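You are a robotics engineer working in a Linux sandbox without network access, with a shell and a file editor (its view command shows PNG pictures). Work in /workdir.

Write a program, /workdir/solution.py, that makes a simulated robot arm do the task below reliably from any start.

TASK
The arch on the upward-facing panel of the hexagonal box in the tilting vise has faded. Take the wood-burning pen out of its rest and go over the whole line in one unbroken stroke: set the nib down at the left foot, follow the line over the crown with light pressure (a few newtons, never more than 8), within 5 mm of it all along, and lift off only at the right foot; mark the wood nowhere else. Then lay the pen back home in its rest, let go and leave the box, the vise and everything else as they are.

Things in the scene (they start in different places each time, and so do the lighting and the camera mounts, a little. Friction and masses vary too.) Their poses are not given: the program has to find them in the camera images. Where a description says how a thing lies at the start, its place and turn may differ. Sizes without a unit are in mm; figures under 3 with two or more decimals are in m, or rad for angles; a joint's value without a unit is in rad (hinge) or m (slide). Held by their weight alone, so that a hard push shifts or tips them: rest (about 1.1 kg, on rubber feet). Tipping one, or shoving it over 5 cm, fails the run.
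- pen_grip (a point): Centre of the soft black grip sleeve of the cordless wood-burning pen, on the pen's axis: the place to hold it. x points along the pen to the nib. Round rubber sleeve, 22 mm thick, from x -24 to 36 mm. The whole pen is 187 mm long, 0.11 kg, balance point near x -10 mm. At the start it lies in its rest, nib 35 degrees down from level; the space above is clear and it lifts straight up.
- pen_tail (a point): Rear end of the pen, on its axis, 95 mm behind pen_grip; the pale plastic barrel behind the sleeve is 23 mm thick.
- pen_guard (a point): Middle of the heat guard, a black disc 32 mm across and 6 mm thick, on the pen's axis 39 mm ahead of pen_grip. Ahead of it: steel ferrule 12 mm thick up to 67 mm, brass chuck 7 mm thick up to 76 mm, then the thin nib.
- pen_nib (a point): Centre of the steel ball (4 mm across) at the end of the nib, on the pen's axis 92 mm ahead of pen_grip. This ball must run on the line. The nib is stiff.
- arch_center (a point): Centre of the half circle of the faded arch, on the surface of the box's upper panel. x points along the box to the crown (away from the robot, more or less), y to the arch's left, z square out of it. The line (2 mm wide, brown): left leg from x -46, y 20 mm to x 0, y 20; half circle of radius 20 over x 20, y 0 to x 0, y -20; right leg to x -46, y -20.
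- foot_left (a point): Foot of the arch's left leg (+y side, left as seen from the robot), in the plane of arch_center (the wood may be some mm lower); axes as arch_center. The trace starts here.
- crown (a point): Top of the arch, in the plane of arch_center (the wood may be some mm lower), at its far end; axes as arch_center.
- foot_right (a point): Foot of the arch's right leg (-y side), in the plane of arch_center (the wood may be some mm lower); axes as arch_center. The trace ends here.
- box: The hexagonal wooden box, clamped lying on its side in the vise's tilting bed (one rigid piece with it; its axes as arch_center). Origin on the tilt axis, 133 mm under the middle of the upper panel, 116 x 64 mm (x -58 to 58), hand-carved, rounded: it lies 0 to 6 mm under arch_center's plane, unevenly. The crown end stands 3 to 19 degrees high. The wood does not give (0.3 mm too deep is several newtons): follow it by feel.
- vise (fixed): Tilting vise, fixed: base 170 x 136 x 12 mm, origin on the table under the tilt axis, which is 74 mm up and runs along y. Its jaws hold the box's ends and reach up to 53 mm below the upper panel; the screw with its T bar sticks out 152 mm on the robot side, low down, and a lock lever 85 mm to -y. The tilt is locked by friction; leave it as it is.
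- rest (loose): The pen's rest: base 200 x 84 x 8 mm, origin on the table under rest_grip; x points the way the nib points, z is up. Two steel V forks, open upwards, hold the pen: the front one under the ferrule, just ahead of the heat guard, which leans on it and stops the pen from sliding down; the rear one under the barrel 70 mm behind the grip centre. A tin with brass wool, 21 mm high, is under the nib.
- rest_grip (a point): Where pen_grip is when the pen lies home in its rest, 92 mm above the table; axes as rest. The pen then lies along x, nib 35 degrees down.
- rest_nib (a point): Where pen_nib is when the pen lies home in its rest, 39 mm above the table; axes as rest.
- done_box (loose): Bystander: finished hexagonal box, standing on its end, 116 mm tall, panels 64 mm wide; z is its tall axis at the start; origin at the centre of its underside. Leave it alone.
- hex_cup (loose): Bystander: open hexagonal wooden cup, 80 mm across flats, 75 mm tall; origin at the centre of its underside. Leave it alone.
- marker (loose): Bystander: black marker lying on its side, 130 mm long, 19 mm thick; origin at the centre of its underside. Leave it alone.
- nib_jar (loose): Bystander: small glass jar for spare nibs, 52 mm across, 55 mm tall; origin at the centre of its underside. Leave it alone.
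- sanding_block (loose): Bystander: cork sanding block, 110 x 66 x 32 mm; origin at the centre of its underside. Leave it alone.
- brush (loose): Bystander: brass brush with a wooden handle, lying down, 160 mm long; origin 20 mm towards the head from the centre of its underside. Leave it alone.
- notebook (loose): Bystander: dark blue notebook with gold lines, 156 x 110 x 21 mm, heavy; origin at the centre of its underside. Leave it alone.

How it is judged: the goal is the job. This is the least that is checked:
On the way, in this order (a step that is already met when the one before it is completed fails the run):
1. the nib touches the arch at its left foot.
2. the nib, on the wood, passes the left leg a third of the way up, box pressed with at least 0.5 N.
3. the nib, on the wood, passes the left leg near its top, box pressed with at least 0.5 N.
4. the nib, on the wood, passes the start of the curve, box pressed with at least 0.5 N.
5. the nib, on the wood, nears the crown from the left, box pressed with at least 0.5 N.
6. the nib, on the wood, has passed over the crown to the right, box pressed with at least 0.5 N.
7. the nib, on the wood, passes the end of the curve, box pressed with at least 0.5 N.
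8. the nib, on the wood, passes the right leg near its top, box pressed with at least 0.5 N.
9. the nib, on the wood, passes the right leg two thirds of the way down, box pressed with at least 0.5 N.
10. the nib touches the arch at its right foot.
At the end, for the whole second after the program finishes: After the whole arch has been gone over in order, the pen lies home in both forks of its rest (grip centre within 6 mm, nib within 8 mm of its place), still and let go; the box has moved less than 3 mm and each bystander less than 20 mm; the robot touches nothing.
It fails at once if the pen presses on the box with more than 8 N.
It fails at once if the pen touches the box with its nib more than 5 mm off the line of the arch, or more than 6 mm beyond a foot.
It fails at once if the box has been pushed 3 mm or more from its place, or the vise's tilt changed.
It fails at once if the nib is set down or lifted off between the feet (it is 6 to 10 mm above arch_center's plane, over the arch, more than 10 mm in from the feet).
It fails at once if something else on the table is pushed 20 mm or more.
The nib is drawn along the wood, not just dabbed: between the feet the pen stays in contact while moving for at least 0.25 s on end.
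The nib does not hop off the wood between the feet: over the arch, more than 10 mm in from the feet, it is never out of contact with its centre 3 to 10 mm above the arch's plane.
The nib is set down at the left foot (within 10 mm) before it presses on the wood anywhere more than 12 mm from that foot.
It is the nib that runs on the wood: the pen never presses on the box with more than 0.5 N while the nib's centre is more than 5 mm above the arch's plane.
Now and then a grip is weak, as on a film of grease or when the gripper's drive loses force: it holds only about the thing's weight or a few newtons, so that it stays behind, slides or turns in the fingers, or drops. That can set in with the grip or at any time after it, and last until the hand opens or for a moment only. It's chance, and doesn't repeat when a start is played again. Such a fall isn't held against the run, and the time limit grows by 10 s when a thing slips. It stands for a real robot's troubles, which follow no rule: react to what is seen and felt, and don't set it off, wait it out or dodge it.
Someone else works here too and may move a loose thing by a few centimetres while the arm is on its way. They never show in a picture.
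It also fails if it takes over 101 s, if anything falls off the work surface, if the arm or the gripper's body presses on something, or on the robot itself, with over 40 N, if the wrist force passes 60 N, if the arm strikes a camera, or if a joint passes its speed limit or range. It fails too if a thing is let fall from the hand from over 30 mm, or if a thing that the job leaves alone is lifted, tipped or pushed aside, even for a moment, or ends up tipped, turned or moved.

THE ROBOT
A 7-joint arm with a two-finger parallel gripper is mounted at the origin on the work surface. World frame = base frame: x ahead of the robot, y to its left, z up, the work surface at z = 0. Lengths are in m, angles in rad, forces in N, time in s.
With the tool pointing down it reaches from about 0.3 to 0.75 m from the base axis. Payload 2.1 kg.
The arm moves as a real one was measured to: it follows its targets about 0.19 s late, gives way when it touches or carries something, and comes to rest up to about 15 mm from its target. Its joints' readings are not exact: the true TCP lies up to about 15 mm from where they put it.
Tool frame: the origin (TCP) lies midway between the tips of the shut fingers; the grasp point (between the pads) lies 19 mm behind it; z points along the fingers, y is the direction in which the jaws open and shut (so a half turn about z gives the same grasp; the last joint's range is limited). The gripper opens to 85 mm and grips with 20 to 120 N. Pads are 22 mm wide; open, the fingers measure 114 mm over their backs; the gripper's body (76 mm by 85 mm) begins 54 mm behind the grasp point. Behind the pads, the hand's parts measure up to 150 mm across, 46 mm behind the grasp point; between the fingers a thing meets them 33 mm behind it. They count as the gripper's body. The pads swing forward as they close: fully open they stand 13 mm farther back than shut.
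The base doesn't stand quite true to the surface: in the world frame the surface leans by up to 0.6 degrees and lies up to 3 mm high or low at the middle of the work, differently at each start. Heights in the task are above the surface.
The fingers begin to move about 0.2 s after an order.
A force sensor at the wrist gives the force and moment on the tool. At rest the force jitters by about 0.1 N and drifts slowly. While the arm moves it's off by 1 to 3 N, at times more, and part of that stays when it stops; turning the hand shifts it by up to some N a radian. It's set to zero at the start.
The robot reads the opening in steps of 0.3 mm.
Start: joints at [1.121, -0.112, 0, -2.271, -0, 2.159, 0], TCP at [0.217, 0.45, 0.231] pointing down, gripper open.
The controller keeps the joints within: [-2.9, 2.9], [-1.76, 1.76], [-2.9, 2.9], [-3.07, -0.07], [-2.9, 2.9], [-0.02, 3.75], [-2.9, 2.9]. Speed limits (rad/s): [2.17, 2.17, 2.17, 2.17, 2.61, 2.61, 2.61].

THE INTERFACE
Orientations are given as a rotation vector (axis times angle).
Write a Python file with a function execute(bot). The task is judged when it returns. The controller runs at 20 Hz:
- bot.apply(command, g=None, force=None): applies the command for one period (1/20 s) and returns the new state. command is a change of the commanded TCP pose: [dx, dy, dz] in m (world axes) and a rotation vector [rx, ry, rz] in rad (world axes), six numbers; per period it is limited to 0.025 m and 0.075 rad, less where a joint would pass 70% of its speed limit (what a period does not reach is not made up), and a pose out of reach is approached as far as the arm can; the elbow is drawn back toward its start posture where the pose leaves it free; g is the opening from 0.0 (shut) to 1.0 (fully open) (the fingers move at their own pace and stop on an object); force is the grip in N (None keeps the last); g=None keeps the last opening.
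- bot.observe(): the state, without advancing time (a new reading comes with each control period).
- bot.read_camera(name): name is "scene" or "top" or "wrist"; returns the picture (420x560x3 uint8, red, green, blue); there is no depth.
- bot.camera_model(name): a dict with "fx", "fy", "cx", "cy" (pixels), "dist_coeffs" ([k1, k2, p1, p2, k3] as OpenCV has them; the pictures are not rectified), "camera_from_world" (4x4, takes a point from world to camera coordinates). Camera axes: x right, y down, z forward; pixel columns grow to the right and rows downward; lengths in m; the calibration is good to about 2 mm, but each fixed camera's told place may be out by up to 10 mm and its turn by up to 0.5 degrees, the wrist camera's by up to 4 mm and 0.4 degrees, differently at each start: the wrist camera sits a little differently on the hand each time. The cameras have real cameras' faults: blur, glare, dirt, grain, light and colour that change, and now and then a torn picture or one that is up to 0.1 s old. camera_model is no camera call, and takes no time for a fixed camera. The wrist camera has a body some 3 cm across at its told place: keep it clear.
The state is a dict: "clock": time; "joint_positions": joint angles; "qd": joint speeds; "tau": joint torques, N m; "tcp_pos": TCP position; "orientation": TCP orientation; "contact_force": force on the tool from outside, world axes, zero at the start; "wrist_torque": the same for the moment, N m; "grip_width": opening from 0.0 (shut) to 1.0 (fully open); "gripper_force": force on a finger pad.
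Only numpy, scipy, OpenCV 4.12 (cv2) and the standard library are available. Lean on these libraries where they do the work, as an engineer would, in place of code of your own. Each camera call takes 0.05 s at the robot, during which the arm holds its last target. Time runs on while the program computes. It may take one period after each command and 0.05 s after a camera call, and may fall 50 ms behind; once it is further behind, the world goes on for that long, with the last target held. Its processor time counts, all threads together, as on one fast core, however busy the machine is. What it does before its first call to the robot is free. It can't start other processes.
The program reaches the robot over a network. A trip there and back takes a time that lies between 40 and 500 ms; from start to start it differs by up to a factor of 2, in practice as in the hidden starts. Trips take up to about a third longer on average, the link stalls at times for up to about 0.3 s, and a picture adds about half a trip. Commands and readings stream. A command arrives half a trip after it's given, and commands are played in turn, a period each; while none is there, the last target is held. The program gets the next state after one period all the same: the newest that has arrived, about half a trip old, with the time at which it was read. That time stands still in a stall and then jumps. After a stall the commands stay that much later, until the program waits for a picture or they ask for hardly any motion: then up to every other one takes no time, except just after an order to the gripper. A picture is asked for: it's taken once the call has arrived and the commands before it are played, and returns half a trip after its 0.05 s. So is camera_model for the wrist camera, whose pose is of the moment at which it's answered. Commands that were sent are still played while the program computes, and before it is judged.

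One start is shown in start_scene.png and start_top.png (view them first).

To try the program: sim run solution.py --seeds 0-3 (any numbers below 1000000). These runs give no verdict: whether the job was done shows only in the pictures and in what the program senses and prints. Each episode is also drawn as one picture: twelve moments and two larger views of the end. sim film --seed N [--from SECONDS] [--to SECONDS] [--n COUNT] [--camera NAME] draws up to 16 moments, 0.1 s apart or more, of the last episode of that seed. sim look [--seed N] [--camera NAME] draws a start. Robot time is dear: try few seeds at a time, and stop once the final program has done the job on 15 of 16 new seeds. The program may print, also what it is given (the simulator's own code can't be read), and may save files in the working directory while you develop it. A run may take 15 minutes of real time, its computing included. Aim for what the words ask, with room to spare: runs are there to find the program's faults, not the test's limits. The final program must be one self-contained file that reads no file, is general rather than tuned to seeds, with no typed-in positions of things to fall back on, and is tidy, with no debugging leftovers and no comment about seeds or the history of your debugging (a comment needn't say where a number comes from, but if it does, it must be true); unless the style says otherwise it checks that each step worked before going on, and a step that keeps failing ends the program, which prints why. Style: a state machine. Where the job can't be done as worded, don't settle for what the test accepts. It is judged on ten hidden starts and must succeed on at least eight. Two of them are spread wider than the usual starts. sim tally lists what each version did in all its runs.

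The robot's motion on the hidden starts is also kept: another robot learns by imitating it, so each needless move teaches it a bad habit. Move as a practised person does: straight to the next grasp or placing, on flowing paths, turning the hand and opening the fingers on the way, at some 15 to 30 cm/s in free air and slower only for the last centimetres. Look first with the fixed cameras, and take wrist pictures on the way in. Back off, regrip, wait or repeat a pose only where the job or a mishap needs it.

View /workdir/start_scene.png

View /workdir/start_top.png

```bash
cd /workdir; ls -la; sim --help; sim run --help; sim film --help; sim look --help; nproc; python3 -V; python3 -c "import matplotlib"
```

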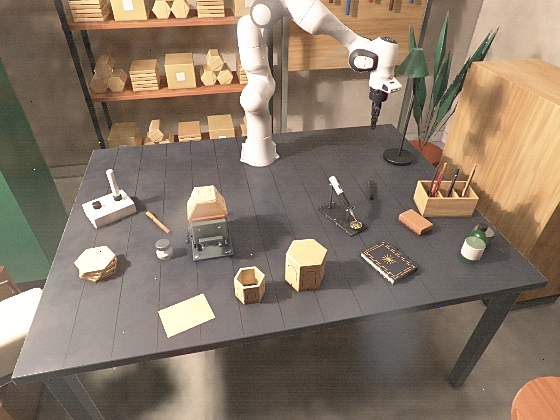

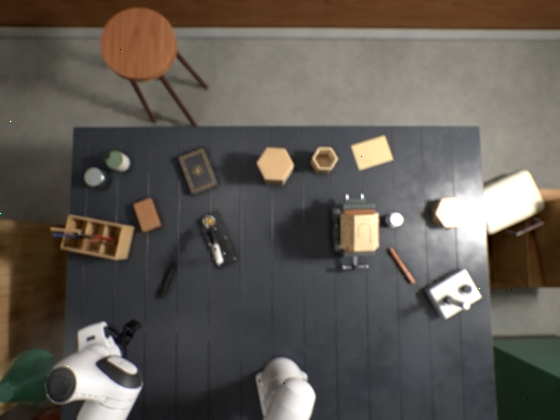

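```text
total 692
drwxr-xr-x  3 agent agent   4096 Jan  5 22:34 .
drwxr-xr-x 23 root  root    4096 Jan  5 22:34 ..
drwxr-xr-x  2 agent agent   4096 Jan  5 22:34 pics
-rw-r--r--  1 agent agent 407752 Jan  1  1970 start_scene.png
-rw-r--r--  1 agent agent 285336 Jan  1  1970 start_top.png
usage: sim [-h] {run,look,film,tally} ...

positional arguments:
  {run,look,film,tally}

options:
  -h, --help            show this help message and exit
usage: sim run [-h] [--seeds SEEDS] [--film] program

positional arguments:
  program

options:
  -h, --help     show this help message and exit
  --seeds SEEDS
  --film
usage: sim film [-h] [--seed SEED] [--from START] [--to STOP] [--n N]
                [--camera CAMERA]

options:
  -h, --help       show this help message and exit
  --seed SEED
  --from START
  --to STOP
  --n N
  --camera CAMERA
usage: sim look [-h] [--seed SEED] [--camera CAMERA]

options:
  -h, --help       show this help message and exit
  --seed SEED
  --camera CAMERA
4
Python 3.13.15
Traceback (most recent call last):
  File "<string>", line 1, in <module>
    import matplotlib
ModuleNotFoundError: No module named 'matplotlib'
```

```bash
cd /workdir; mkdir -p dev data; cat > dev/probe0.py <<'E'
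import numpy as np, cv2, pickle, os, time
def execute(bot):
    s=bot.observe(); print(s)
    d={'s':s}
    for n in ('scene','top','wrist'):
        d[n]=[bot.read_camera(n) for _ in range(2)]; d[n+'_m']=bot.camera_model(n); print(n,bot.observe()['clock'],d[n+'_m'])
    k=len([f for f in os.listdir('data') if f.startswith('p0')])
    pickle.dump(d,open('data/p0_%d.pkl'%int(d['top'][0].sum()),'wb'))
    print(int(d['top'][0].sum()), os.getcwd())
E
time sim run dev/probe0.py --seeds 0-1; ls data pics; sim look --seed 2 --camera top; sim tally
```

```text
seed 0: ran (3.03 s)
  peaks (forces smoothed over 0.04 s; joint_speed as a share of its limit): {'wrist_N': 0.04, 'joint_speed': 0.0}
  printed:
    {'clock': 0.0, 'joint_positions': array([ 1.12098197e+00, -1.12736021e-01, -2.01927916e-05, -2.27011142e+00,
           -2.36696649e-06,  2.15942076e+00,  1.08196374e-05]), 'qd': array([-1.28784152e-03, -7.47325971e-04, -9.96003038e-04, -2.56344174e-05,
            5.87381289e-04,  2.38413272e-03,  1.25603672e-04]), 'tau': array([ -0.06922927, -26.00935857,  -0.20314324,  22.17990643,
             0.58082371,   2.35743879,  -0.02721408]), 'tcp_pos': array([0.21761523, 0.45068781, 0.23221504]), 'orientation': array([-2.6600133 , -1.66945921, -0.00272008]), 'contact_force': array([0., 0., 0.]), 'wrist_torque': array([-0.00198619, -0.00128474, -0.00298755]), 'gripper_force': 0.0, 'grip_width': 0.9991803278688525}
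    scene 0.45 {'fx': 378.0991666666667, 'fy': 377.6208333333334, 'cx': 283.57166666666666, 'cy': 209.75083333333333, 'dist_coeffs': array([-0.0562 ,  0.06441,  0.0006 ,  0.00081, -0.02084]), 'camera_from_world': array([[ 0.24291662,  0.96996724,  0.01245258, -0.14725332],
           [ 0.60092213, -0.14039162, -0.78688168, -0.22830808],
           [-0.76150122,  0.19862967, -0.61697824,  1.80731371],
           [ 0.        ,  0.        ,  0.        ,  1.        ]])}
    top 0.975 {'fx': 342.97375, 'fy': 342.57124999999996, 'cx': 283.70875, 'cy': 212.5975, 'dist_coeffs': array([-5.293e-02,  5.821e-02,  7.000e-05,  2.400e-04, -1.911e-02]), 'camera_from_world': array([[-0.0101931 , -0.99994085, -0.00379402, -0.00333974],
           [-0.99656203,  0.01047049, -0.08218575,  0.59672747],
           [ 0.08222062,  0.00294325, -0.99660981,  1.24389008],
           [ 0.        ,  0.        ,  0.        ,  1.        ]])}
    wrist 1.6583 {'fx': 424.375, 'fy': 424.375, 'cx': 271.625, 'cy': 191.5625, 'dist_coeffs': array([ 0.16, -0.22,  0.  ,  0.  ,  0.  ]), 'camera_from_world': array([[-9.00431022e-01,  4.34998768e-01, -2.14526393e-04,
            -2.04588439e-02],
           [ 4.11496064e-01,  8.51941015e-01,  3.23832511e-01,
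            -5.15453158e-01],
           [ 1.41049507e-01,  2.91500562e-01, -9.46114400e-01,
             2.20036026e-01],
           [ 0.00000000e+00,  0.00000000e+00,  0.00000000e+00,
             1.00000000e+00]])}
    88226623 /workdir
seed 1: ran (2.68 s)
  peaks (forces smoothed over 0.04 s; joint_speed as a share of its limit): {'wrist_N': 0.06, 'joint_speed': 0.0}
  printed:
    {'clock': 0.0, 'joint_positions': array([ 1.12099156e+00, -1.12722066e-01, -4.91845257e-06, -2.27011622e+00,
           -7.70615673e-07,  2.15944000e+00, -2.78562262e-06]), 'qd': array([-0.00112748, -0.00028938,  0.00135557,  0.00115895,  0.00081943,
            0.00102344,  0.00039481]), 'tau': array([ -0.20566077, -25.77267733,  -0.34781336,  22.26903043,
             0.59176145,   2.38059234,  -0.02632617]), 'tcp_pos': array([0.21760481, 0.45069501, 0.23220758]), 'orientation': array([-2.65998206, -1.66950911, -0.00272103]), 'contact_force': array([0., 0., 0.]), 'wrist_torque': array([ 0.00294814, -0.00674522,  0.00199564]), 'gripper_force': 0.0, 'grip_width': 0.9991803278688525}
    scene 0.3583 {'fx': 378.0991666666667, 'fy': 377.6208333333334, 'cx': 283.57166666666666, 'cy': 209.75083333333333, 'dist_coeffs': array([-0.0562 ,  0.06441,  0.0006 ,  0.00081, -0.02084]), 'camera_from_world': array([[ 0.26559686,  0.96405713,  0.00722267, -0.16768202],
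           [ 0.57581242, -0.15261817, -0.8032109 , -0.22741997],
           [-0.77323888,  0.2174892 , -0.59565097,  1.79177676],
           [ 0.        ,  0.        ,  0.        ,  1.        ]])}
    top 0.8 {'fx': 342.97375, 'fy': 342.57124999999996, 'cx': 283.70875, 'cy': 212.5975, 'dist_coeffs': array([-5.293e-02,  5.821e-02,  7.000e-05,  2.400e-04, -1.911e-02]), 'camera_from_world': array([[-0.02001941, -0.99978941, -0.00451244,  0.02222702],
           [-0.99625388,  0.02032798, -0.08405342,  0.58822261],
           [ 0.08412745,  0.00281284, -0.99645103,  1.25960552],
           [ 0.        ,  0.        ,  0.        ,  1.        ]])}
    wrist 1.325 {'fx': 424.375, 'fy': 424.375, 'cx': 271.625, 'cy': 191.5625, 'dist_coeffs': array([ 0.16, -0.22,  0.  ,  0.  ,  0.  ]), 'camera_from_world': array([[-9.00443156e-01,  4.34973649e-01, -2.17612941e-04,
            -2.04596230e-02],
           [ 4.11472038e-01,  8.51954251e-01,  3.23828221e-01,
            -5.15453236e-01],
           [ 1.41042139e-01,  2.91499364e-01, -9.46115868e-01,
             2.20038425e-01],
           [ 0.00000000e+00,  0.00000000e+00,  0.00000000e+00,
             1.00000000e+00]])}
    104487607 /workdir
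2 run
data:
p0_104487607.pkl
p0_88226623.pkl

pics:
picture: /workdir/pics/look_1.png
version 1, dev/probe0.py: 2 runs, on seeds 0-1; peak wrist force 0 N, highest fall 0 mm, largest shift of a thing to be left alone 0 mm
The program as it stands hasn't run.

real	0m13.685s
user	0m0.038s
sys	0m0.011s
```

```bash
cd /workdir; for s in 3 4 5 6 7 8 9 10; do sim look --seed $s --camera top; done;  sim look --seed 2 --camera wrist; sim look --seed 2; ls pics; python3 -c "
import cv2,numpy as np,pickle
I=[cv2.imread('pics/look_%d.png'%i) for i in range(1,10)]
print(I[0].shape)
cv2.imwrite('data/m.png',np.vstack([np.hstack(I[i*3:i*3+3]) for i in range(3)]))
d=pickle.load(open('data/p0_88226623.pkl','rb'))
cv2.imwrite('data/m2.png',np.hstack([d[n][0][:,:,::-1] for n in ('scene','top','wrist')]))
from scipy.spatial.transform import Rotation as R
T=np.eye(4);T[:3,:3]=R.from_rotvec(d['s']['orientation']).as_matrix();T[:3,3]=d['s']['tcp_pos']
print(np.round(np.linalg.inv(T)@np.linalg.inv(d['wrist_m']['camera_from_world']),4)); print(T)
for n in ('scene','top'): print(np.linalg.inv(d[n+'_m']['camera_from_world']))
"; sim tally
```

View /workdir/data/m.png

View /workdir/data/m2.png

```text
picture: /workdir/pics/look_2.png
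picture: /workdir/pics/look_3.png
picture: /workdir/pics/look_4.png
picture: /workdir/pics/look_5.png
picture: /workdir/pics/look_6.png
picture: /workdir/pics/look_7.png
picture: /workdir/pics/look_8.png
picture: /workdir/pics/look_9.png
picture: /workdir/pics/look_10.png
picture: /workdir/pics/look_11.png
look_1.png
look_10.png
look_11.png
look_2.png
look_3.png
look_4.png
look_5.png
look_6.png
look_7.png
look_8.png
look_9.png
(420, 560, 3)
[[ 2.000e-04  9.468e-01  3.219e-01 -8.380e-02]
 [-1.000e+00  1.000e-04  3.000e-04 -2.050e-02]
 [ 2.000e-04 -3.219e-01  9.468e-01 -1.431e-01]
 [ 0.000e+00  0.000e+00  0.000e+00  1.000e+00]]
[[ 4.34824092e-01  9.00514974e-01  8.89085177e-04  2.17615235e-01]
 [ 9.00513090e-01 -4.34825001e-01  1.84202145e-03  4.50687814e-01]
 [ 2.04536436e-03 -3.22463868e-07 -9.99997908e-01  2.32215044e-01]
 [ 0.00000000e+00  0.00000000e+00  0.00000000e+00  1.00000000e+00]]
[[ 0.24291662  0.60092213 -0.76150122  1.54923725]
 [ 0.96996724 -0.14039162  0.19862967 -0.24820776]
 [ 0.01245258 -0.78688168 -0.61697824  0.93725547]
 [ 0.          0.          0.          1.        ]]
[[-0.0101931  -0.99656203  0.08222062  0.49236848]
 [-0.99994085  0.01047049  0.00294325 -0.01324865]
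 [-0.00379402 -0.08218575 -0.99660981  1.28870288]
 [ 0.          0.          0.          1.        ]]
version 1, dev/probe0.py: 2 runs, on seeds 0-1; peak wrist force 0 N, highest fall 0 mm, largest shift of a thing to be left alone 0 mm
The program as it stands hasn't run.
```

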